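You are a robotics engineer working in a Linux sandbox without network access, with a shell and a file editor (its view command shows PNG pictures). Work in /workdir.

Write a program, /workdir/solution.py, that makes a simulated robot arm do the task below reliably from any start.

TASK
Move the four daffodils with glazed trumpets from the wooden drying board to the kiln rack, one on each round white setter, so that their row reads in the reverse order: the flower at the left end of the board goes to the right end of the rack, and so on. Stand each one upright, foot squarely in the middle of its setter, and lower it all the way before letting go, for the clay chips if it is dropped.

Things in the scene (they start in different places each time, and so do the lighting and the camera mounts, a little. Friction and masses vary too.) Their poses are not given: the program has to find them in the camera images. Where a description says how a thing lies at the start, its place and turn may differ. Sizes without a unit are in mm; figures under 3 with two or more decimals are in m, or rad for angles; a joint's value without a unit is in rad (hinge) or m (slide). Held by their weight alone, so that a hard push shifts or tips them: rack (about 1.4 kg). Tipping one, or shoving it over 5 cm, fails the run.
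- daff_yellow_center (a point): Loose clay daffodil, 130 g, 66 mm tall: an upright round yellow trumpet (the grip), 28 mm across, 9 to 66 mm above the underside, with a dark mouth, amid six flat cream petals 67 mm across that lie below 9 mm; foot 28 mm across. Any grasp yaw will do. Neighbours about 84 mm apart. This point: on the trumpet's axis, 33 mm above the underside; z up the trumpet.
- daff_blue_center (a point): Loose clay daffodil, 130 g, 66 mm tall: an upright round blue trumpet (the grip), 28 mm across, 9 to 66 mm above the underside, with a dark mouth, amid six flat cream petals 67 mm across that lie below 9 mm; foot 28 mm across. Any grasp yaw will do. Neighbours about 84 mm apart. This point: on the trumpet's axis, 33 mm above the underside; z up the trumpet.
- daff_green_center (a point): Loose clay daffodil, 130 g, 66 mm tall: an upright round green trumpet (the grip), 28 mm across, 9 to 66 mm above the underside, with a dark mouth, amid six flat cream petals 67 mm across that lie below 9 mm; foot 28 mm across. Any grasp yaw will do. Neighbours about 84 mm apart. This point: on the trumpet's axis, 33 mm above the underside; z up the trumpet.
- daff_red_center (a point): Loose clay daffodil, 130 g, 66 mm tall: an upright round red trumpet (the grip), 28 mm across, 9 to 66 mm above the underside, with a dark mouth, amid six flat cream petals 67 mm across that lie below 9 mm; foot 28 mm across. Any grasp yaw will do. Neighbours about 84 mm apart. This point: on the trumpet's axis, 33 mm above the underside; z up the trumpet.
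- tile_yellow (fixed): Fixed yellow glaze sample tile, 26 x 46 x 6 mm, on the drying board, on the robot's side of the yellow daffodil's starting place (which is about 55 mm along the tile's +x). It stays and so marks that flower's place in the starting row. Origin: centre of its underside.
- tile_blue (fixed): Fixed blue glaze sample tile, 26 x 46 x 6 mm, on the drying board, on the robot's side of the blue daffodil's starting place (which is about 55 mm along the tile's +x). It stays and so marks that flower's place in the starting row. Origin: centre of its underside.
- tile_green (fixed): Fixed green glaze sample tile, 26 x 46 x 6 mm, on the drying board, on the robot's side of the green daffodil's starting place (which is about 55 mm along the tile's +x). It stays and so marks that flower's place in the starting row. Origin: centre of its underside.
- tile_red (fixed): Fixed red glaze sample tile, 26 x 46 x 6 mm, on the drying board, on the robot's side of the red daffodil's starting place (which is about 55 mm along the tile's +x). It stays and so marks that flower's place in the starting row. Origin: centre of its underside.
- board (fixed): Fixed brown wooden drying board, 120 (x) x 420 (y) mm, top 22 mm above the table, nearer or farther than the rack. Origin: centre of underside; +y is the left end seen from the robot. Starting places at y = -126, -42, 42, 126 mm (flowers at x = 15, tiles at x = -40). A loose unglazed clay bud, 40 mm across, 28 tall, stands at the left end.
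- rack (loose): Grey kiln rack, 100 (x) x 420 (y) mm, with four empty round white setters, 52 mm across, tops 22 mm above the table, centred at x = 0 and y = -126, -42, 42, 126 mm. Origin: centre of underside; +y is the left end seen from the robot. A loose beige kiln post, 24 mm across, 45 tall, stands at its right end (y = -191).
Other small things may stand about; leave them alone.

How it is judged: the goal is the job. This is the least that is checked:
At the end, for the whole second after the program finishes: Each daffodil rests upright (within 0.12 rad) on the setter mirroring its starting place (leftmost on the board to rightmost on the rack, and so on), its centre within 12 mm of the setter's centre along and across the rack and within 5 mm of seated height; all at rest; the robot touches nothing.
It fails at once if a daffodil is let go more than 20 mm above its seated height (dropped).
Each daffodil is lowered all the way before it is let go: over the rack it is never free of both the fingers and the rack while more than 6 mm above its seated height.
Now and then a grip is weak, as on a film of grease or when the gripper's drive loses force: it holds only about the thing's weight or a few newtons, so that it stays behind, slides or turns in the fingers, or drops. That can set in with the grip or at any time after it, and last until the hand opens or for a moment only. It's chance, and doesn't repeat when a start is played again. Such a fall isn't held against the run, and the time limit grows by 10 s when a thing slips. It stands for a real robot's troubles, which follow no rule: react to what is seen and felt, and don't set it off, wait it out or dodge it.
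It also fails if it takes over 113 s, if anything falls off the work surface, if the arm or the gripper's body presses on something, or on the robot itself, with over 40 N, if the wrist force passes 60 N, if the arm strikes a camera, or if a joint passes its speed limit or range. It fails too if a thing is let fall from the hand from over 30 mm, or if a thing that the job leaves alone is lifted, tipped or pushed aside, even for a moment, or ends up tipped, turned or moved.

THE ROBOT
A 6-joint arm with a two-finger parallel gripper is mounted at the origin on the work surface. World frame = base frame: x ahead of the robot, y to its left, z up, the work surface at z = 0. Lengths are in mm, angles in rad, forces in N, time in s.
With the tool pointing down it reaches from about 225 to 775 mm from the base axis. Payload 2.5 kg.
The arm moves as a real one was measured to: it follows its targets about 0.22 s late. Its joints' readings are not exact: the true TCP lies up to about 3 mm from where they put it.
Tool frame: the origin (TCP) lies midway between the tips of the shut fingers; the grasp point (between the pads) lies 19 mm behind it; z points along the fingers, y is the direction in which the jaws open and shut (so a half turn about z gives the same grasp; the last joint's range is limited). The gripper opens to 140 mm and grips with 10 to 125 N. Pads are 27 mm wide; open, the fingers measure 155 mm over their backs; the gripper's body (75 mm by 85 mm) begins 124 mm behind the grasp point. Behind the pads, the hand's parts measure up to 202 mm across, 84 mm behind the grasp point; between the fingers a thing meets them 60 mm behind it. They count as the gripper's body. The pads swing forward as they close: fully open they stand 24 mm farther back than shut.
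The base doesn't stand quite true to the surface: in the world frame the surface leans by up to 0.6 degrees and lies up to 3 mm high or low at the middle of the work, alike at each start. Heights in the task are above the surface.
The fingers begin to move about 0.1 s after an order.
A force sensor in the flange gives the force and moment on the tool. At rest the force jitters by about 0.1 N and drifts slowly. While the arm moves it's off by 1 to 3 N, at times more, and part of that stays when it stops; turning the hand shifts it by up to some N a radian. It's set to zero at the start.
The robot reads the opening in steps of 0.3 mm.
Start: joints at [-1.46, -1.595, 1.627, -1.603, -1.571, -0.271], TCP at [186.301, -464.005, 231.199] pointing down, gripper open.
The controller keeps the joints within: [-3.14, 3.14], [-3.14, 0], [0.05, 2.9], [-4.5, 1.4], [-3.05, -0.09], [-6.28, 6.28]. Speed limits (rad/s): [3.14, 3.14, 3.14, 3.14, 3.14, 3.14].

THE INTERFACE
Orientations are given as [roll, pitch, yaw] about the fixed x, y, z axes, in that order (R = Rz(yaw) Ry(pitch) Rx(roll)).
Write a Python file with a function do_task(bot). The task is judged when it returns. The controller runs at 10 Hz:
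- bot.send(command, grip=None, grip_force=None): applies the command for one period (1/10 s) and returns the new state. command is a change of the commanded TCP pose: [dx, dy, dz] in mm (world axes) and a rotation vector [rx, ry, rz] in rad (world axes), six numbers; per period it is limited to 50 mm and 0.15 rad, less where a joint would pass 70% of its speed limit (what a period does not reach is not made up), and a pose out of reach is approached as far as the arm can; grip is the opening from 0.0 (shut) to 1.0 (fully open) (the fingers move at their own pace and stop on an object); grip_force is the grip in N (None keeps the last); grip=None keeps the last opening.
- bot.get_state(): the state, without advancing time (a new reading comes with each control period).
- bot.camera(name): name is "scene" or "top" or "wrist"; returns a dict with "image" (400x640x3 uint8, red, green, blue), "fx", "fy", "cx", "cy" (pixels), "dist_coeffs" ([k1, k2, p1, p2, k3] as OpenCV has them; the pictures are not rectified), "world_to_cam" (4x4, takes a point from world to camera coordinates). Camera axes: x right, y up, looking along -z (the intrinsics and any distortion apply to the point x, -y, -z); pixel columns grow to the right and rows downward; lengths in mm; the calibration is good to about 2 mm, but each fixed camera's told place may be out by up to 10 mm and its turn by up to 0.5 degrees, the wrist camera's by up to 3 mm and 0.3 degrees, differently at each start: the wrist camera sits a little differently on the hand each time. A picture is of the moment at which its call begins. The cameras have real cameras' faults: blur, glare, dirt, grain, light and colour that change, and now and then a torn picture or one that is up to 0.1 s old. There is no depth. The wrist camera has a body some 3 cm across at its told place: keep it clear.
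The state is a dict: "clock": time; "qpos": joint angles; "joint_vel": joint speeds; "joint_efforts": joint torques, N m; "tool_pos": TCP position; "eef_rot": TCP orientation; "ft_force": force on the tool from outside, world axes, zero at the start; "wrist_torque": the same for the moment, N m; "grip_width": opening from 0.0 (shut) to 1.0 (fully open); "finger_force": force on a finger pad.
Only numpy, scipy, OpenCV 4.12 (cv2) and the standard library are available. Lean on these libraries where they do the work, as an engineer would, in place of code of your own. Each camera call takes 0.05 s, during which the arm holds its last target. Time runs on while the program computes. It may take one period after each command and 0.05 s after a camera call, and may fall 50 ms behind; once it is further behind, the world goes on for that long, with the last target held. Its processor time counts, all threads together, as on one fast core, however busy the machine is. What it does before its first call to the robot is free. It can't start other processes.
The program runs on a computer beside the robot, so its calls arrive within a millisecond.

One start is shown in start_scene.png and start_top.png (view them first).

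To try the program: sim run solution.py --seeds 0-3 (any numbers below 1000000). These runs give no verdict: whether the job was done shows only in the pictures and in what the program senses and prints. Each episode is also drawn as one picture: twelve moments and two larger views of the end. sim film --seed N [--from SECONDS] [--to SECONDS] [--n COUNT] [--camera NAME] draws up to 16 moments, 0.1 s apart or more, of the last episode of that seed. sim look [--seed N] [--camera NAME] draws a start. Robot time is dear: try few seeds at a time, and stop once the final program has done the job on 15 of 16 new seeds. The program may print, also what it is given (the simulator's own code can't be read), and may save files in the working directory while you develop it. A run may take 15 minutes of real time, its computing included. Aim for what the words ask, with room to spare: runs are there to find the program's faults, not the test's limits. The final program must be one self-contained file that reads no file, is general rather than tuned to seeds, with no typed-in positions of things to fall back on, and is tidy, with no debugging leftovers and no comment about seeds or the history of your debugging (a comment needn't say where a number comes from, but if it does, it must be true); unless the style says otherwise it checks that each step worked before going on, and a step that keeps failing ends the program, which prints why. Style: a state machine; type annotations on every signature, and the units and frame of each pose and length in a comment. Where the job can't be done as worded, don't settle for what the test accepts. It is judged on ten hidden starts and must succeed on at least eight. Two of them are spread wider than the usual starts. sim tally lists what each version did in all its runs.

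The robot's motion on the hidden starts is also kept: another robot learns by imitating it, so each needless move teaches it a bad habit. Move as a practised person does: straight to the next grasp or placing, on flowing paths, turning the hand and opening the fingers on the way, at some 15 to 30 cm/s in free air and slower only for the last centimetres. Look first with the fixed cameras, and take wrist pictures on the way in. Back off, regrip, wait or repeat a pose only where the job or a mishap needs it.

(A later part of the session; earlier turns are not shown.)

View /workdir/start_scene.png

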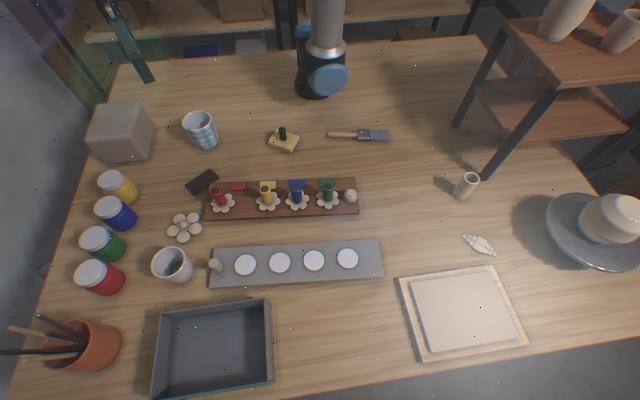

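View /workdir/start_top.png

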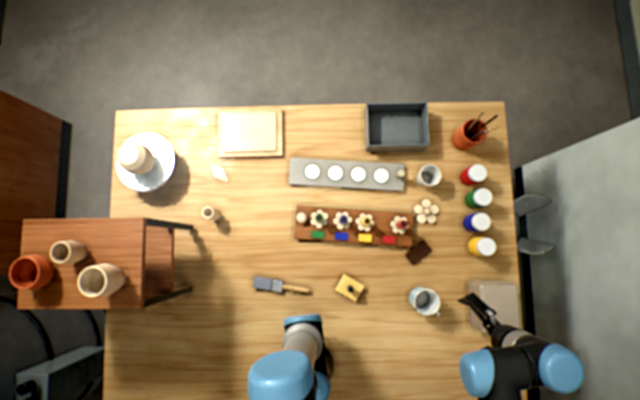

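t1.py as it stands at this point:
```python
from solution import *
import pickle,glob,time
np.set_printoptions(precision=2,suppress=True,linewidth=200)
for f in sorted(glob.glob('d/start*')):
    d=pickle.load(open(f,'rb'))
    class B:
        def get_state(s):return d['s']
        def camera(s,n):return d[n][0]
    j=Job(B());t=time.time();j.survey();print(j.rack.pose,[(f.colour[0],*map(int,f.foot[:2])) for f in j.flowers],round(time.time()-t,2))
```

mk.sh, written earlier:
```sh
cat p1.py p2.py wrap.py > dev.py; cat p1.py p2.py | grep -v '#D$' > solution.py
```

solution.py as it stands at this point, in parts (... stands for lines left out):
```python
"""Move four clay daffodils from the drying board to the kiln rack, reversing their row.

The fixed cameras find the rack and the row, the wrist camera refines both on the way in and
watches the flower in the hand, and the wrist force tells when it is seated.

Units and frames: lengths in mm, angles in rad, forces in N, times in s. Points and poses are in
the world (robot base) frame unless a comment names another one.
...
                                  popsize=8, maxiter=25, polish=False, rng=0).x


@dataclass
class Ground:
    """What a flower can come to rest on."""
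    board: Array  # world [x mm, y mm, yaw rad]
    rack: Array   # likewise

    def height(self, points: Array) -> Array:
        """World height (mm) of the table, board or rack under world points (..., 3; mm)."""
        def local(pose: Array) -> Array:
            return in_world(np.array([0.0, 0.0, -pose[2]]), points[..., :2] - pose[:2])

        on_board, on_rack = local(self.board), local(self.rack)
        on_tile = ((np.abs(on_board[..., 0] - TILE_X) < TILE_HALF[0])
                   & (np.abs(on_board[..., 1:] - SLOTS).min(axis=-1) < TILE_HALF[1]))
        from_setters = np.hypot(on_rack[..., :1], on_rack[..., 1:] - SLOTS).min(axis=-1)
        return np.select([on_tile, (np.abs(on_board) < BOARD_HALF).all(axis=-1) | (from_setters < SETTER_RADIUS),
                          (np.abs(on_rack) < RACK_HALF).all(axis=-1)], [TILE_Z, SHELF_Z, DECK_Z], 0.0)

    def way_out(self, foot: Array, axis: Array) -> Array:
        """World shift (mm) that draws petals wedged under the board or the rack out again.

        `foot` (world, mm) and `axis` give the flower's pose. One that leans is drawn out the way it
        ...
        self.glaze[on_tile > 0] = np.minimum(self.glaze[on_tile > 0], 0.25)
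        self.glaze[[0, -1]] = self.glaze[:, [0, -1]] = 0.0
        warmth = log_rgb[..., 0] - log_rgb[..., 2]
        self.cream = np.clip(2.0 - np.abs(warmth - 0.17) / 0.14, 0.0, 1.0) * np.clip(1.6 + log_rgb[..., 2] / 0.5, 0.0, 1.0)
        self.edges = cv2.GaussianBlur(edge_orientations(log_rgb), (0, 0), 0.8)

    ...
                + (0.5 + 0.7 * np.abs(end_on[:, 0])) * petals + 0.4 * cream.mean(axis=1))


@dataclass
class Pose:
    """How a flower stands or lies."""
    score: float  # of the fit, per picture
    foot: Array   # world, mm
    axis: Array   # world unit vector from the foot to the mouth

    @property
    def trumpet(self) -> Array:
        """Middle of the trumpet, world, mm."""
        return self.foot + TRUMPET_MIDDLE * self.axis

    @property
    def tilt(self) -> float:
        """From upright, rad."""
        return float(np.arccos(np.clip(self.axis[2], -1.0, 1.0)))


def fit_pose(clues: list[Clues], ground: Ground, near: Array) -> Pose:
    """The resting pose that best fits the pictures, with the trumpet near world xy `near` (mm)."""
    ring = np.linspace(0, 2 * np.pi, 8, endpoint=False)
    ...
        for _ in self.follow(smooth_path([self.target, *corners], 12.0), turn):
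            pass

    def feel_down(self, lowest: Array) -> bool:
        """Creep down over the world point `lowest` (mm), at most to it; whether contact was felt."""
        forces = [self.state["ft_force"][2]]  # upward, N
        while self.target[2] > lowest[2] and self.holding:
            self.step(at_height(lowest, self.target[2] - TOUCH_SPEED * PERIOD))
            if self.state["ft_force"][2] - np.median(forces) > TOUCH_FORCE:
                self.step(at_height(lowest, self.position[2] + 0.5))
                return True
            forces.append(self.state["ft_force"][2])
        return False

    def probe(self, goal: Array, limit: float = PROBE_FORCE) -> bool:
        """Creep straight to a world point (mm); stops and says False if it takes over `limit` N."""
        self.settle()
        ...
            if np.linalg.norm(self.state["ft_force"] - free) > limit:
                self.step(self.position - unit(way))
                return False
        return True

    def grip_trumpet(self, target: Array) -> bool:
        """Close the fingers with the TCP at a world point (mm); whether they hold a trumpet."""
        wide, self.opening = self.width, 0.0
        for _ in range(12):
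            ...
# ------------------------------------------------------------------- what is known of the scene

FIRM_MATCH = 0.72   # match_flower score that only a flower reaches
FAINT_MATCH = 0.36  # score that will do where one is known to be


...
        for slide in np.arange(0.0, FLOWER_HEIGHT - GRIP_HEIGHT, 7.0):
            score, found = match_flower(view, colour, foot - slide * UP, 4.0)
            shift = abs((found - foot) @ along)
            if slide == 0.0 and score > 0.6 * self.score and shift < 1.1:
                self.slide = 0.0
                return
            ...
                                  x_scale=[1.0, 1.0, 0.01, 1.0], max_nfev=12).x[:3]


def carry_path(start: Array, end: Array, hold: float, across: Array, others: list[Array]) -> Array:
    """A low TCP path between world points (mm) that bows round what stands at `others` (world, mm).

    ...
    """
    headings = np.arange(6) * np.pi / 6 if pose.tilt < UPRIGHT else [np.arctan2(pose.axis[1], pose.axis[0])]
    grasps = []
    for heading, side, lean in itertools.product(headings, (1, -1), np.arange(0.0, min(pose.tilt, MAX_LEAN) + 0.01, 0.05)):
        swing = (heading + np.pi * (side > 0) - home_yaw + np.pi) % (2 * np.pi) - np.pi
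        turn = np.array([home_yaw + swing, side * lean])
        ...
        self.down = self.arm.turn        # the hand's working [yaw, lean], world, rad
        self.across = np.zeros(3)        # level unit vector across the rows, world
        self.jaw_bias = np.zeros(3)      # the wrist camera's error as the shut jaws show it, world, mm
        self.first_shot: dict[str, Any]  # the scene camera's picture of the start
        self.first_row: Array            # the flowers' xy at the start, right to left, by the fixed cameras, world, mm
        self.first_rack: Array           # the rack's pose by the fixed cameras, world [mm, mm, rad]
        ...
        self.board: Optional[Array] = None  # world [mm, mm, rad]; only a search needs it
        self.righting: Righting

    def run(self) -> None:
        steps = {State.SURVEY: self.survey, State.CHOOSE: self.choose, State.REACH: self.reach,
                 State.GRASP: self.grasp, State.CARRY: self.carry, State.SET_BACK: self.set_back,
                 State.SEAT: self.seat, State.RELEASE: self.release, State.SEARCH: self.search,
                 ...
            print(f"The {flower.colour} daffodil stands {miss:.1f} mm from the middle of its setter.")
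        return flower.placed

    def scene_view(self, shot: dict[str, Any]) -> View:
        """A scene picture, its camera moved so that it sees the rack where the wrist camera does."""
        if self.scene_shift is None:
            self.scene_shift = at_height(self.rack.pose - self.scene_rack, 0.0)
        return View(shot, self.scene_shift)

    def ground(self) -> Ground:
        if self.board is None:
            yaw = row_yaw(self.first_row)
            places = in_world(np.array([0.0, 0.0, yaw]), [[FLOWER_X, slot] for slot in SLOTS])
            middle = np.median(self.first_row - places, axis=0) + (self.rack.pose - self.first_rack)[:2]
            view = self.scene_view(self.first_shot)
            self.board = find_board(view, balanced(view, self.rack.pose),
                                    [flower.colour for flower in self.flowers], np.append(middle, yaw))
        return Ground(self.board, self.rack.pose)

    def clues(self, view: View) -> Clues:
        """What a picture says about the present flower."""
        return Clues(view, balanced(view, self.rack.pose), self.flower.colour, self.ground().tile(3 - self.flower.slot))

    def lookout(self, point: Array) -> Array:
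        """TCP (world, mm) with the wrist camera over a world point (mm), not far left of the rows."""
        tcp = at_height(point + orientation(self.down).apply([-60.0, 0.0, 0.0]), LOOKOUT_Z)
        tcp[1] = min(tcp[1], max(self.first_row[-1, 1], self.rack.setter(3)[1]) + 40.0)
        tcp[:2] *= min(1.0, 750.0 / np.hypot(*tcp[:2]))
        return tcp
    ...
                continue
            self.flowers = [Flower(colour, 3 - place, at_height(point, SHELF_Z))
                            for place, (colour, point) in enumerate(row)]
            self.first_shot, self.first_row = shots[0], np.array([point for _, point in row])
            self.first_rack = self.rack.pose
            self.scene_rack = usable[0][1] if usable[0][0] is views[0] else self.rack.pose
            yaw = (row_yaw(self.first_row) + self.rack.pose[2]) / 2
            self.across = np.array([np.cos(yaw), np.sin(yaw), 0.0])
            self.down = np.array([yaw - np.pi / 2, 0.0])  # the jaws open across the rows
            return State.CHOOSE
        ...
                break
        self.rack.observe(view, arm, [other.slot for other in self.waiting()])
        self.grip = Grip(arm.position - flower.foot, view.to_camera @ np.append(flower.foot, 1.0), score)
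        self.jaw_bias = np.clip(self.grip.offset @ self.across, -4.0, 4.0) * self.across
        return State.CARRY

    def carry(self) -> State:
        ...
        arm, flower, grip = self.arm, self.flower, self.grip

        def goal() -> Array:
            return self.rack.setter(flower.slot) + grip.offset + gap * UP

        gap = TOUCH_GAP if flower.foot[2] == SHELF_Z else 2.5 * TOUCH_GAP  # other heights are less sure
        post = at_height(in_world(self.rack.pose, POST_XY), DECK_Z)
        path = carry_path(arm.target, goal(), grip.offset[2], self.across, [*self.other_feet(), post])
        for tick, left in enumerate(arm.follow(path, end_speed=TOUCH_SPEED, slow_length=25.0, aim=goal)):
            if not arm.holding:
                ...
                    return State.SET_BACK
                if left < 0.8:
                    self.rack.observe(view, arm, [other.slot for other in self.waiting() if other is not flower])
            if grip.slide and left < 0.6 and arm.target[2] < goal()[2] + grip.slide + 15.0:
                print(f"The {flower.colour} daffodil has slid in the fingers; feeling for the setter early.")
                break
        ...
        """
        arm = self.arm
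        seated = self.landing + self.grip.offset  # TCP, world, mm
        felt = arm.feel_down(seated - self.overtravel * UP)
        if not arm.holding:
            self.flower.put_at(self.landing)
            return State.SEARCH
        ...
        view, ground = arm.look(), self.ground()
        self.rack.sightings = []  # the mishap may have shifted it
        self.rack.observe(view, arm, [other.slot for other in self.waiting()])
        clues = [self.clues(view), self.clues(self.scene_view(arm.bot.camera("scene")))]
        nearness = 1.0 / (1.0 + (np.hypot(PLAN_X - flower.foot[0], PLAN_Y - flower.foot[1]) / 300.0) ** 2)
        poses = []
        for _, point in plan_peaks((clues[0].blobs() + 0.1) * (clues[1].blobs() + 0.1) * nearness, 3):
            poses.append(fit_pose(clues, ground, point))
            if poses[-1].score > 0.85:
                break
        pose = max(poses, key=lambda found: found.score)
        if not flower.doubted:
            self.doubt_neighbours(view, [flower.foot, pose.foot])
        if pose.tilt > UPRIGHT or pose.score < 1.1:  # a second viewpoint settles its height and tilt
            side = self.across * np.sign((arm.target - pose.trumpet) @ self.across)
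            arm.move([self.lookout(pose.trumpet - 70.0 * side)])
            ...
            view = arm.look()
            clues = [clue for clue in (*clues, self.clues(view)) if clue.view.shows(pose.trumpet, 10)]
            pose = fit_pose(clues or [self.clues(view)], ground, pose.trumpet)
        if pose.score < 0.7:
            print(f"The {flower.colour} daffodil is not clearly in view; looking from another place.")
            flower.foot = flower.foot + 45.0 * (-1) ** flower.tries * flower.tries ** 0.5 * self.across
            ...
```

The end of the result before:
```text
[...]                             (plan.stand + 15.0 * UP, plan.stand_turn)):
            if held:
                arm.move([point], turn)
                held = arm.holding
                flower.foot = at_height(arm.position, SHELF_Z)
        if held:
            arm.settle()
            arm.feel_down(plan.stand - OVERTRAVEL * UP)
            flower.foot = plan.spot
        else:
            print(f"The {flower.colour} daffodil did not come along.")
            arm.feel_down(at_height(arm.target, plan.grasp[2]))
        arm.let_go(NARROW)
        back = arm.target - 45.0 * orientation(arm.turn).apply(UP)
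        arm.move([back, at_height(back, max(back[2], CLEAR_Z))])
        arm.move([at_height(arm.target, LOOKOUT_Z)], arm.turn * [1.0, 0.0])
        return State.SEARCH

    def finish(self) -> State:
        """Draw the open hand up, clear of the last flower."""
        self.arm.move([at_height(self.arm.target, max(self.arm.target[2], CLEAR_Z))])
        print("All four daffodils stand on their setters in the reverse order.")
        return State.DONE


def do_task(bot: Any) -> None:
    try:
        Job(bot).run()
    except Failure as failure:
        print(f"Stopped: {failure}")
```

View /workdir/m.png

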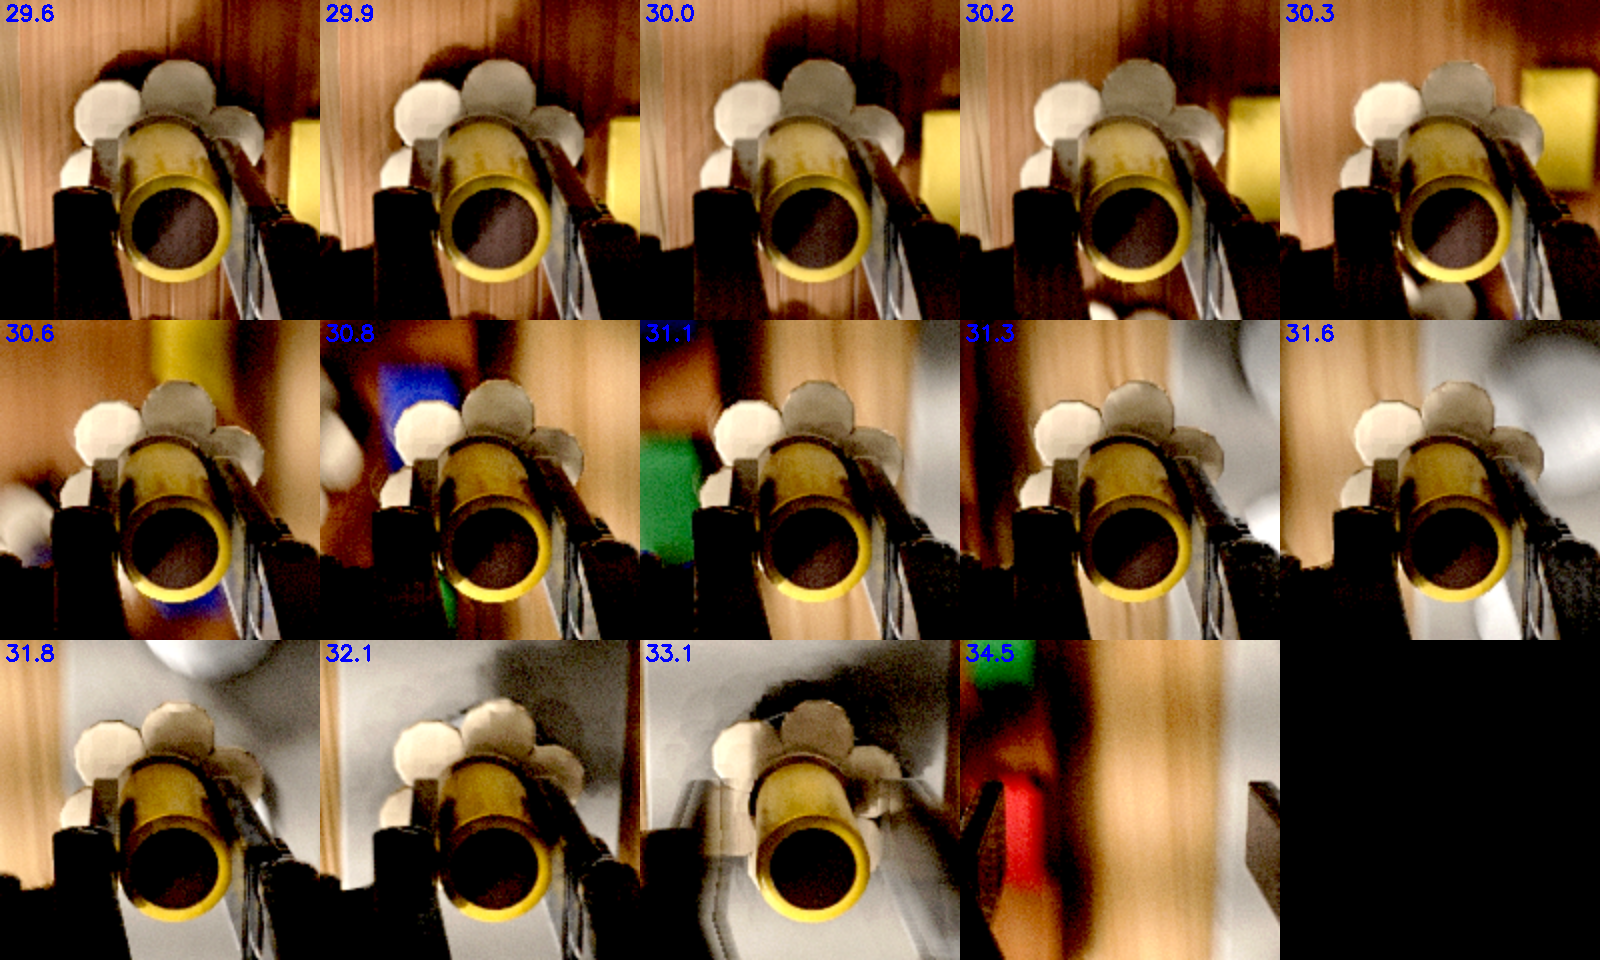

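```bash
cd /workdir; python3 - <<'E'
s=open('p2.py').read()
def rep(a,b,n=1):
    global s
    assert s.count(a)>=1,a
    s=s.replace(a,b)
rep("score > 0.6 * self.score and shift < 1.1","score > 0.45 * self.score and shift < 1.1")
rep('''        felt = arm.feel_down(seated - self.overtravel * UP)
        print("touch", felt,''','''        arm.feel_down(seated - self.overtravel * UP)
        print("touch",''')
rep('''        self.jaw_bias = np.clip(self.grip.offset @ self.across, -4.0, 4.0) * self.across
''','''        if flower.tries == 1:
            self.jaw_bias = np.clip(self.grip.offset @ self.across, -4.0, 4.0) * self.across
''')
rep('''        gap = TOUCH_GAP if flower.foot[2] == SHELF_Z else 2.5 * TOUCH_GAP  # other heights are less sure
''','''        gap = TOUCH_GAP if flower.tries == 1 else 2.0 * TOUCH_GAP  # after a mishap its height is less sure
        allowed = grip.slide  # the slide that this path makes room for, mm
''')
rep("carry_path(arm.target, goal(), grip.offset[2], self.across, [*self.other_feet(), post])","carry_path(arm.target, goal() + allowed * UP, grip.offset[2] + allowed, self.across,\n                          [*self.other_feet(), post])")
rep('''            if grip.slide and left < 0.6 and''','''            if grip.slide > allowed + 20.0 and left >= 0.6:
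                print(f"The {flower.colour} daffodil hangs low in the fingers; carrying it higher.")
                return State.CARRY
            if grip.slide and left < 0.6 and''')
rep("            return self.rack.setter(flower.slot) + grip.offset + gap * UP",'            """TCP (world, mm) at which feeling for the setter begins."""\n            return self.rack.setter(flower.slot) + grip.offset + gap * UP')
# survey record
a=s.index("        self.first_shot: dict");b=s.index("\n    def run(self)")
s=s[:a]+'''        self.start: Start                # what the fixed cameras saw before the first move
        self.righting: Righting          # how a fallen flower is to be stood up
'''+s[b:]
a=s.index("    def scene_view(self");b=s.index("    def clues(self")
s=s[:a]+'''    def ground(self) -> Ground:
        """The board and the rack; the board is located the first time a search needs it."""
        if self.start.board is None:
            self.start.locate_board(self.rack.pose, [flower.colour for flower in self.flowers])
        return Ground(self.start.board, self.rack.pose)

'''+s[b:]
rep("self.scene_view(arm.bot.camera(\"scene\"))","View(arm.bot.camera(\"scene\"), self.start.scene_error)")
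rep('''        clues = [self.clues(view), self.clues(View(arm.bot.camera("scene"), self.start.scene_error))]
''','''        clues = [self.clues(view), self.clues(View(arm.bot.camera("scene"), self.start.scene_shift))]
''')
rep("self.first_row[-1, 1]","self.start.row[-1, 1]")
a=s.index("            self.first_shot, self.first_row =");b=s.index("            self.across = np.array([np.cos")
s=s[:a]+'''            self.start = Start(shots[0], usable[0][1] if usable[0][0] is views[0] else self.rack.pose,
                               self.rack.pose, np.array([point for _, point in row]))
            yaw = (row_yaw(self.start.row) + self.rack.pose[2]) / 2
'''+s[b:]
rep('''def carry_path(''','''@dataclass
class Start:
    """The fixed cameras' findings at the start, kept in case a flower has to be searched for."""
    shot: dict[str, Any]                 # the scene camera's picture
    scene_rack: Array                    # the rack by that camera, world [x mm, y mm, yaw rad]
    rack: Array                          # the same by both fixed cameras
    row: Array                           # the flowers by both, right to left, world xy, mm
    scene_shift: Optional[Array] = None  # correction of the scene camera's place, world, mm
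    board: Optional[Array] = None        # world [x mm, y mm, yaw rad]

    def locate_board(self, rack: Array, colours: list[str]) -> None:
        """Find both, given the rack as the wrist camera has it: world [x mm, y mm, yaw rad]."""
        self.scene_shift = at_height(rack - self.scene_rack, 0.0)
        view, yaw = View(self.shot, self.scene_shift), row_yaw(self.row)
        places = in_world(np.array([0.0, 0.0, yaw]), np.column_stack([np.full(4, FLOWER_X), SLOTS]))
        middle = np.median(self.row - places, axis=0) + (rack - self.rack)[:2]
        self.board = find_board(view, balanced(view, rack), colours, np.append(middle, yaw))


def carry_path(''')
rep('"""Find both, given the rack as the wrist camera has it: world [x mm, y mm, yaw rad]."""','"""Fill in the last two, given the wrist camera\'s rack pose: world [x mm, y mm, yaw rad]."""')
rep("        return Clues(view, balanced(view, self.rack.pose), self.flower.colour, self.ground().tile(3 - self.flower.slot))","        tile = self.ground().tile(3 - self.flower.slot)\n        return Clues(view, balanced(view, self.rack.pose), self.flower.colour, tile)")
rep("    for heading, side, lean in itertools.product(headings, (1, -1), np.arange(0.0, min(pose.tilt, MAX_LEAN) + 0.01, 0.05)):","    leans = np.arange(0.0, min(pose.tilt, MAX_LEAN) + 0.01, 0.05)\n    for heading, side, lean in itertools.product(headings, (1, -1), leans):")
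rep('''        if pose.score < 0.7:''','''        if pose.score < FOUND_FIT:''');rep("poses[-1].score > 0.85","poses[-1].score > GOOD_FIT");rep("pose.score < 1.1:","pose.score < SURE_FIT:")
rep("FAINT_MATCH = 0.36 ","FOUND_FIT, GOOD_FIT, SURE_FIT = 0.7, 0.85, 1.1  # fit_pose scores: least accepted, no rival, no second look\nFAINT_MATCH = 0.36 ")
l=[x for x in s.split('\n') if x.startswith('FOUND_FIT')][0]
s=s.replace(l+'\n','');k=s.index('\n',s.index("FAINT_MATCH = 0.36"))
s=s[:k]+"\nFOUND_FIT = 0.7     # least fit_pose score that is acted on\nGOOD_FIT = 0.85     # score at which other places need not be tried\nSURE_FIT = 1.1      # score at which an upright flower needs no second look"+s[k:]
open('p2.py','w').write(s)
s=open('p1.py').read()
rep('''        self.cream = np.clip(2.0 - np.abs(warmth - 0.17) / 0.14, 0.0, 1.0) * np.clip(1.6 + log_rgb[..., 2] / 0.5, 0.0, 1.0)''','''        self.cream = (np.clip(2.0 - np.abs(warmth - 0.17) / 0.14, 0.0, 1.0)
                      * np.clip(1.6 + log_rgb[..., 2] / 0.5, 0.0, 1.0))''')
rep("watches the flower in the hand, and the wrist force tells when it is seated.\n","watches the flower in the hand, and the wrist force tells when it is seated. A flower that slips\nis gripped anew; one that falls is searched for and, if need be, stood up again.\n")
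rep('''    def feel_down(self, lowest: Array) -> bool:
        """Creep down over the world point `lowest` (mm), at most to it; whether contact was felt."""''','''    def feel_down(self, lowest: Array) -> None:
        """Creep down until the held flower touches, at most to the world point `lowest` (mm)."""''')
rep('''+ 0.5))
                return True
            forces.append(self.state["ft_force"][2])
        return False
''','''+ 0.5))  # takes back what the lag would add
                return
            forces.append(self.state["ft_force"][2])
''')
open('p1.py','w').write(s)
E
sh mk.sh; awk 'length>120{print FILENAME":"NR}' solution.py; python3 -m pyflakes solution.py 2>&1|head; sed -n '1,/^class State/p' solution.py | head -330; python3 t1.py | wc -l
```

```bash
cd /workdir; for s in 51 22 28 56; do sim run dev.py --seeds $s; done
```

```text
"""Move four clay daffodils from the drying board to the kiln rack, reversing their row.

The fixed cameras find the rack and the row, the wrist camera refines both on the way in and
watches the flower in the hand, and the wrist force tells when it is seated. A flower that slips
is gripped anew; one that falls is searched for and, if need be, stood up again.

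Units and frames: lengths in mm, angles in rad, forces in N, times in s. Points and poses are in
the world (robot base) frame unless a comment names another one.
"""
from __future__ import annotations

import itertools
from dataclasses import dataclass, field
from enum import Enum, auto
from typing import Any, Callable, Iterator, Optional

import cv2
import numpy as np
from scipy.ndimage import gaussian_filter1d
from scipy.optimize import OptimizeResult, differential_evolution, least_squares
from scipy.spatial.transform import Rotation

cv2.setNumThreads(1)
Array = np.ndarray

# Sizes of the things, mm.
COLOURS = ("red", "green", "blue", "yellow")
SHELF_Z = 22.0                                  # board top and setter tops above the table
SLOTS = np.array([-126.0, -42.0, 42.0, 126.0])  # along board or rack (own y), right to left
DECK_Z = 17.0                                   # the rack's top between the setters
BOARD_HALF = np.array([60.0, 210.0])            # own x and y
RACK_HALF = np.array([50.0, 210.0])
TILE_HALF = np.array([13.0, 23.0])
TILE_X, FLOWER_X = -40.0, 15.0                  # board frame
BUD_XY = np.array([15.0, 184.0])                # board frame
POST_XY = np.array([0.0, -191.0])               # rack frame
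TILE_Z = 28.0                                   # tile tops above the table
SETTER_RADIUS = 26.0
FLOWER_HEIGHT = 66.0                            # mouth above the foot
TRUMPET_RADIUS = 14.0
TRUMPET_MIDDLE = 38.0                           # above the foot
MOUTH_RADIUS = 10.25
PETAL_RADIUS = 33.5
PETAL_CIRCLE = 22.0                             # radius on which the petals' middles lie
PETAL_TOP = 8.0                                 # above the foot

# The hand and its motion.
PERIOD = 0.1          # s
MAX_STEP = 49.0       # mm a period
FULL_OPENING = 140.0  # mm
OPENING = 70.0        # mm between the pads on the way to and from a trumpet
GRIP_FORCE = 12.0     # N
GRIP_HEIGHT = 22.0    # mm, TCP above the foot of a flower to be gripped
PAD_SWING = 1.5       # mm the hand rises while the closing pads swing forward
CLEAR_Z = 116.0       # mm, world height of the empty TCP over standing flowers
HIGH_Z = 155.0        # mm, the same over the clutter
LOOKOUT_Z = 170.0     # mm, the same when searching
LEAVE_LIFT = 48.0     # mm, foot above the shelf height as a flower sets out round the others
ARRIVE_LIFT = 30.0    # mm, as it arrives: should it slip now, it lands still between the pads
HIGH_LIFT = 85.0      # mm, when it has to pass over the others
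SPEED = 260.0         # mm/s in free air
NEAR_SPEED = 120.0    # mm/s on the last centimetres
TOUCH_SPEED = 11.0    # mm/s while feeling for the setter
ACCELERATION = 800.0  # mm/s^2
TURN_SPEED = 1.35     # rad/s at most
TOUCH_GAP = 4.0       # mm above the expected seat at which feeling for it begins
OVERTRAVEL = 9.0      # mm below the expected seat at which it ends
TOUCH_FORCE = 6.0     # N, rise of the upward wrist force that means contact
PROBE_SPEED = 15.0    # mm/s close to a fallen flower
PROBE_FORCE = 9.0     # N, change of the wrist force that stops the hand there
PULL_FORCE = 32.0     # N, the same for pulling wedged petals free, and the grip for that
CENTRED = 4.0         # mm, largest accepted distance of a flower from its setter's middle
UPRIGHT = 0.12        # rad of tilt up to which a flower is gripped from straight above
MAX_TRIES = 10        # grasps or searches per flower

UP = np.array([0.0, 0.0, 1.0])


class Failure(Exception):
    """A step that cannot be made to work; the text says why."""


def at_height(point: Array, z: float) -> Array:
    """The world point (mm) at height z over `point`."""
    return np.array([point[0], point[1], z])


def unit(vector: Array) -> Array:
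    return vector / max(float(np.linalg.norm(vector)), 1e-9)


def flat_distance(a: Array, b: Array) -> float:
    """Horizontal distance (mm) of two world points."""
    return float(np.hypot(a[0] - b[0], a[1] - b[1]))


def in_world(pose: Array, local: Array) -> Array:
    """World xy (mm) of points (..., 2; mm) in the frame at `pose` = world [x mm, y mm, yaw rad]."""
    cos, sin = np.cos(pose[2]), np.sin(pose[2])
    return pose[:2] + np.asarray(local) @ np.array([[cos, sin], [-sin, cos]])


def row_points(pose: Array) -> Array:
    """World xy (mm) of the four slots of a row at `pose` = world [x mm, y mm, yaw rad]."""
    return in_world(pose, np.outer(SLOTS, [0.0, 1.0]))


def row_yaw(points: Array) -> float:
    """World yaw (rad) of the frame whose y runs along a row of world xy points (mm), right to left."""
    along = points[-1] - points[0]
    return float(np.arctan2(-along[0], along[1]))


# ---------------------------------------------------------------------------------- pictures

class View:
    """One calibrated picture."""

    def __init__(self, shot: dict[str, Any], shift: Optional[Array] = None) -> None:
        """`shift` (world, mm) corrects the camera's told place."""
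        self.image = shot["image"]
        self.to_world = np.linalg.inv(shot["world_to_cam"])  # 4x4, mm
        if shift is not None:
            self.to_world[:3, 3] += shift
        self.to_camera = np.linalg.inv(self.to_world)
        self.eye = self.to_world[:3, 3]                      # world, mm
        self.lens = [float(shot[key]) for key in ("fx", "fy", "cx", "cy")]
        self.distortion = [float(k) for k in shot["dist_coeffs"]]

    def project(self, points: Array) -> Array:
        """Pixels [column, row] of world points (..., 3; mm). Quicker than OpenCV's for grids."""
        pose = self.to_camera.astype(np.float32)
        local = np.asarray(points, np.float32) @ pose[:3, :3].T + pose[:3, 3]
        x, y = -local[..., 0] / local[..., 2], local[..., 1] / local[..., 2]
        k1, k2, p1, p2, k3 = self.distortion
        fx, fy, cx, cy = self.lens
        r2 = np.minimum(x * x + y * y, 2.0)
        gain = 1 + r2 * (k1 + r2 * (k2 + r2 * k3))
        return np.stack([(x * gain + 2 * p1 * x * y + p2 * (r2 + 2 * x * x)) * fx + cx,
                         (y * gain + 2 * p2 * x * y + p1 * (r2 + 2 * y * y)) * fy + cy], -1)

    def shows(self, point: Array, margin: float) -> bool:
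        """Whether a world point (mm) is at least `margin` pixels inside the picture."""
        pixel = self.project(point)
        return bool(np.all(pixel > margin) and np.all(pixel < np.array(self.image.shape[1::-1]) - margin))

    def sample(self, layers: Array, points: Array) -> Array:
        """Values of the picture-sized `layers` at a grid of world points (rows, columns, 3; mm)."""
        return cv2.remap(layers, self.project(points), None, cv2.INTER_LINEAR,
                         borderMode=cv2.BORDER_REPLICATE)


def log_colour(image: Array) -> Array:
    """Log RGB, in which differences do not depend on the brightness of the light."""
    return np.log(image.astype(np.float32) + 8.0)


def tint(log_rgb: Array, colour: str) -> Array:
    """How strongly each pixel leans to one of the glaze colours."""
    red, green, blue = cv2.split(log_rgb)
    if colour == "red":
        return red - np.maximum(green, blue)
    if colour == "green":
        return green - np.maximum(red, blue)
    if colour == "blue":
        return blue - np.maximum(red, green)
    return green - blue - np.abs(red - green)


def glaze(log_rgb: Array, colour: str) -> Array:
    """0..1: how surely each white-balanced pixel shows that glaze and not wood or clay."""
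    start, span = {"red": (0.35, 0.4), "green": (-0.03, 0.2),
                   "blue": (0.05, 0.3), "yellow": (0.12, 0.35)}[colour]
    return np.clip((tint(log_rgb, colour) - start) / span, 0.0, 1.0)


# Plan view of the arm's reach ahead of the robot: world x down the rows, world y along them, mm.
CELL = 3.0
PLAN_X, PLAN_Y = np.meshgrid(np.arange(200.0, 820.0, CELL), np.arange(-520.0, 520.0, CELL), indexing="ij")


def plan_view(view: View, layers: Array, z: float) -> Array:
    """`layers` resampled on the plan grid at world height z (mm)."""
    return view.sample(layers, np.dstack([PLAN_X, PLAN_Y, np.full_like(PLAN_X, z)]))


def ring_mean(plan: Array, inner: float, outer: float) -> Array:
    """Mean of a plan view over a ring (radii in mm) round every cell."""
    cells = int(outer / CELL) + 1
    radius = np.hypot(*np.mgrid[-cells:cells + 1, -cells:cells + 1]) * CELL
    kernel = ((radius >= inner) & (radius <= outer)).astype(np.float32)
    return cv2.filter2D(plan, -1, kernel / kernel.sum())


def plan_shift(plan: Array, shift: Array) -> Array:
    """A plan view moved by world [x, y] (mm)."""
    move = np.array([[1.0, 0.0, shift[1] / CELL], [0.0, 1.0, shift[0] / CELL]])
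    return cv2.warpAffine(plan, move, plan.shape[1::-1])


def plan_peaks(plan: Array, count: int) -> list[tuple[float, Array]]:
    """The highest separate peaks of a plan view, as (value, world xy in mm)."""
    plan, peaks = plan.copy(), []
    for _ in range(count):
        cell = np.unravel_index(plan.argmax(), plan.shape)
        peaks.append((float(plan[cell]), np.array([PLAN_X[cell], PLAN_Y[cell]])))
        plan[np.hypot(PLAN_X - PLAN_X[cell], PLAN_Y - PLAN_Y[cell]) < 40.0] = 0.0
    return peaks


def find_rack(view: View) -> tuple[float, Array]:
    """The best row of four bright, even discs: (score up to 1, world [x mm, y mm, yaw rad])."""
    grey = plan_view(view, log_colour(cv2.medianBlur(view.image, 3)), SHELF_Z).mean(axis=2)
    disc, rim = ring_mean(grey, 0, 21), ring_mean(grey, 31, 42)
    unevenness = ring_mean(grey ** 2, 0, 21) - disc ** 2 + ring_mean(grey ** 2, 31, 42) - rim ** 2
    setter = (disc - rim) / np.sqrt((disc - rim) ** 2 + 2 * unevenness + 0.002)
    best = (-1.0, np.zeros(3))
    for yaw in np.arange(-0.8, 0.8, 0.02):
        score = sum(plan_shift(setter, -slot) for slot in row_points(np.array([0.0, 0.0, yaw]))) / 4
        cell = np.unravel_index(score.argmax(), score.shape)
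        if score[cell] > best[0]:
            best = (float(score[cell]), np.array([PLAN_X[cell], PLAN_Y[cell], yaw]))
    return best


def balanced(view: View, rack: Array) -> Array:
    """Log RGB relative to the grey of the rack, which is at world [x mm, y mm, yaw rad].

    Underexposure crushes the blacks and so exaggerates all colours; the black level is raised
    until the table, which fills most of the picture, looks no more than wood-coloured.
    """
    image = cv2.medianBlur(view.image, 3).astype(np.float32)
    spots = in_world(rack, np.dstack(np.meshgrid([-40.0, -34.0, 34.0, 40.0], np.linspace(-165.0, 195.0, 13))))
    spots = np.dstack([spots, np.full(spots.shape[:2], DECK_Z)])
    shown = np.array([[view.shows(spot, 2) for spot in row] for row in spots])
    deck = view.sample(image, spots)[shown] if shown.sum() > 8 else image[::8, ::8].reshape(-1, 3)[:, [1, 1, 1]]
    grey = np.percentile(deck, 65, axis=0)
    for black in (8.0, 12.0, 18.0, 26.0, 40.0):
        table = np.log((image[::8, ::8] + black) / (grey + black))
        if np.percentile(table[..., 0] - table[..., 2], 70) < 0.6:
            break
    return np.log((image + black) / (grey + black)).astype(np.float32)


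def flower_evidence(view: View, log_rgb: Array) -> Array:
    """Plan view, a layer per colour: a glazed trumpet standing in a ring of bright petals."""
    glazes = cv2.merge([glaze(log_rgb, colour) for colour in COLOURS])
    trumpet = sum(plan_view(view, glazes, SHELF_Z + height) for height in (18.0, 30.0, 42.0)) / 3
    blue = plan_view(view, log_rgb, SHELF_Z + PETAL_TOP)[..., 2].copy()
    petals = np.clip((ring_mean(blue, 17, 30) - ring_mean(blue, 38, 46)) / 0.6, 0.0, 1.0)
    return ring_mean(trumpet, 0, 10) * petals[..., None]


def find_row(evidence: Array) -> Optional[list[tuple[str, Array]]]:
    """The likeliest row of one flower of each colour, right to left: (colour, world xy in mm)."""
    best_score, best = 0.0, None
    for choice in itertools.product(*(plan_peaks(evidence[..., k], 4) for k in range(4))):
        strengths = np.array([strength for strength, _ in choice])
        points = np.array([point for _, point in choice])
        order = np.argsort(points[:, 1])
        steps = np.diff(points[order], axis=0)
        gaps = np.linalg.norm(steps, axis=1)
        if strengths.min() < 0.03 or gaps.min() < 50.0 or gaps.max() > 170.0:
            continue
        irregularity = np.linalg.norm(steps - 84.0 * unit(steps.sum(axis=0)), axis=1).sum()
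        score = np.sqrt(strengths).sum() - irregularity / 250.0
        if score > best_score:
            best_score, best = score, [(COLOURS[k], points[k]) for k in order]
    return best


# Close-ups: level patches of a wrist picture, world x along the rows and y down them.
GRAIN = 1.0  # mm per cell


def patch_grid(half_size: float) -> Array:
    """A patch's cells as x + iy (mm) from its middle."""
    ticks = np.arange(-int(half_size / GRAIN), int(half_size / GRAIN) + 1) * GRAIN
    return ticks + 1j * ticks[:, None]


def edge_template(spokes: Array, radius: float, power: int, used: Array) -> Array:
    """Edge directions of circles, from each cell's offset x + iy (mm) from its circle's centre.

    With power 1 the edge must rise outward; with power 2 it may rise or fall.
    """
    weights = np.exp(-0.5 * ((np.abs(spokes) - radius) / 0.8) ** 2) * used
    template = np.exp(1j * power * np.angle(spokes)) * weights / weights.sum()
    return np.dstack([template.real, template.imag]).astype(np.float32)


def circle_template(radius: float) -> Array:
    cells = patch_grid(radius + 3.0)
    return edge_template(cells, radius, 1, np.ones(cells.shape))


def petal_template(turn: float) -> Array:
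    """The outline of the six round petals, turned by `turn` (rad)."""
    cells = patch_grid(PETAL_RADIUS + 3.0)
    sector = np.round((np.angle(cells) - turn) / (np.pi / 3))
    spokes = cells - PETAL_CIRCLE * np.exp(1j * (turn + sector * np.pi / 3))
    return edge_template(spokes, PETAL_RADIUS - PETAL_CIRCLE, 2, np.abs(cells) > PETAL_CIRCLE)


MOUTH_TEMPLATE = circle_template(MOUTH_RADIUS)
SETTER_TEMPLATE = circle_template(SETTER_RADIUS)
PETAL_TEMPLATES = [petal_template(turn) for turn in np.linspace(0, np.pi / 3, 8, endpoint=False)]


def close_up(view: View, middle: Array, template: Array, reach: float) -> Array:
    """Log RGB patch round a world point (mm), in which `template` can shift by `reach` (mm)."""
    cells = patch_grid((len(template) // 2 + int(reach / GRAIN) + 0.5) * GRAIN)
    patch = view.sample(view.image, np.dstack([cells.real, cells.imag, 0 * cells.real]) + middle)
    return np.log(cv2.GaussianBlur(patch.astype(np.float32), (0, 0), 0.7) + 4.0)


def edge_directions(layer: Array) -> Array:
    """The direction in which a patch rises, of about unit length at any clear edge."""
    slope = cv2.merge([cv2.Sobel(layer, -1, 1, 0), cv2.Sobel(layer, -1, 0, 1)]) / (8 * GRAIN)
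    return slope / (np.linalg.norm(slope, axis=2, keepdims=True) + 0.02)


def edge_orientations(log_rgb: Array) -> Array:
    """Edge normals at twice their angle, so that rising and falling edges look alike."""
    dx, dy = cv2.Sobel(log_rgb, -1, 1, 0), cv2.Sobel(log_rgb, -1, 0, 1)
    xx, yy, xy = (dx * dx).mean(axis=2), (dy * dy).mean(axis=2), (dx * dy).mean(axis=2)
    return cv2.merge([xx - yy, 2 * xy]) / (xx + yy + 0.04)[..., None]


def best_match(scores: Array, middle: Array) -> tuple[float, Array]:
12
```

```text
seed 51: ran (26.74 s, 0.94 s of it while the program computed)
  peaks (forces smoothed over 0.04 s; joint_speed as a share of its limit): {'wrist_N': 27.27, 'joint_speed': 0.24}
  printed:
    grip blue [-0.1 -0.1 23.6] 1.14 4.2
    touch [ 0.8  0.1 -1.4]
    The blue daffodil stands 1.0 mm from the middle of its setter.
    grip yellow [-0.1 -0.3 23.4] 1.14 10.1
    touch [ 1.1 -0.1 -1. ]
    The yellow daffodil stands 0.9 mm from the middle of its setter.
    grip red [-0.1 -0.1 23.6] 1.19 15.2
    touch [ 0.8 -0.2 -0.3]
    The red daffodil stands 0.9 mm from the middle of its setter.
    grip green [ 0.   0.  23.8] 1.0 20.9
    touch [ 1.  -0.5  0.1]
    The green daffodil stands 1.0 mm from the middle of its setter.
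    All four daffodils stand on their setters in the reverse order.
    d/run1799227926733775736.pkl
seed 51 drawn, picture: /workdir/pics/film_39_51.png
1 run
seed 22: ran (35.64 s, 2.14 s of it while the program computed)
  peaks (forces smoothed over 0.04 s; joint_speed as a share of its limit): {'wrist_N': 28.51, 'joint_speed': 0.26}
  printed:
    grip red [ 1.7  0.5 23.6] 0.74 4.6
    touch [ 0.9  0.1 -1.2]
    The red daffodil stands 1.3 mm from the middle of its setter.
    grip blue [ 2.   0.1 23.4] 0.61 10.0
    touch [ 1.1 -0.1 -5.4]
    The blue daffodil stands 1.4 mm from the middle of its setter.
    grip yellow [ 1.1 -0.6 23.4] 0.51 15.6
       slide 27.2 0.54 0.51
    The yellow daffodil slips; setting it back to grip it anew.
       slide 29.1 0.59 0.51
    set back 0.59 [-0.2  0.2  0. ] [-0.1 -0.  26.8]
    grip yellow [ 1.1 -0.3 23.6] 0.51 17.8
       slide 5.4 0.4 0.51
    The yellow daffodil has slid in the fingers; feeling for the setter early.
    touch [ 1.2 -0.3 -0.1]
    The yellow daffodil stands 0.9 mm from the middle of its setter.
    The wrist camera does not show the green daffodil.
    search [1.23] [637. 296.  26.] [0.01 0.01 1.  ] 26.2167
    grip green [ 2.1  1.1 23.4] 0.44 29.4
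    touch [ 0.8 -0.4  0.5]
    The green daffodil stands 1.6 mm from the middle of its setter.
    All four daffodils stand on their setters in the reverse order.
    d/run1799228009239621949.pkl
seed 22 drawn, picture: /workdir/pics/film_40_22.png
1 run
seed 28: ran (25.15 s, 0.6 s of it while the program computed)
  peaks (forces smoothed over 0.04 s; joint_speed as a share of its limit): {'wrist_N': 15.2, 'joint_speed': 0.27}
  printed:
    grip green [-0.4 -0.3 23.4] 1.03 4.2
    touch [ 0.3  0.  -0.5]
    The green daffodil stands 0.3 mm from the middle of its setter.
    grip red [-0.3 -0.6 23.4] 1.03 9.2
    touch [ 0.5 -0.  -0.1]
    The red daffodil stands 0.5 mm from the middle of its setter.
    grip blue [-0.3 -0.2 23.7] 0.87 13.7
    touch [ 0.3 -0.1  0.6]
    The blue daffodil stands 0.4 mm from the middle of its setter.
    grip yellow [-0.4 -0.2 23.6] 0.75 19.5
    touch [ 0.5 -0.2  1. ]
    The yellow daffodil stands 0.6 mm from the middle of its setter.
    All four daffodils stand on their setters in the reverse order.
    d/run1799228058504865887.pkl
seed 28 drawn, picture: /workdir/pics/film_41_28.png
1 run
seed 56: ran (27.42 s, 0.82 s of it while the program computed)
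  peaks (forces smoothed over 0.04 s; joint_speed as a share of its limit): {'wrist_N': 19.45, 'joint_speed': 0.24}
  printed:
    grip yellow [ 2.2 -0.1 23.5] 1.18 3.6
    touch [ 0.8 -0.1 -0.9]
    The yellow daffodil stands 0.9 mm from the middle of its setter.
    grip red [ 2.   0.  23.3] 1.25 9.6
    touch [ 0.5 -0.2 -0.3]
    The red daffodil stands 0.6 mm from the middle of its setter.
    grip green [ 2.1  0.2 23.4] 1.15 14.5
       slide 16.9 1.17 1.15
    The green daffodil slips; setting it back to grip it anew.
       slide 29.9 1.22 1.15
    set back 1.24 [0.  0.1 0. ] [ 0.1 -0.  26.2]
    grip green [ 2.1  0.1 23.6] 1.15 16.6
    touch [ 0.8 -0.4  0.1]
    The green daffodil stands 0.9 mm from the middle of its setter.
    grip blue [ 2.1 -0.1 23.4] 1.19 22.0
    touch [ 0.7 -0.4  0.5]
    The blue daffodil stands 0.5 mm from the middle of its setter.
    All four daffodils stand on their setters in the reverse order.
    d/run1799228125066883802.pkl
seed 56 drawn, picture: /workdir/pics/film_42_56.png
1 run
```

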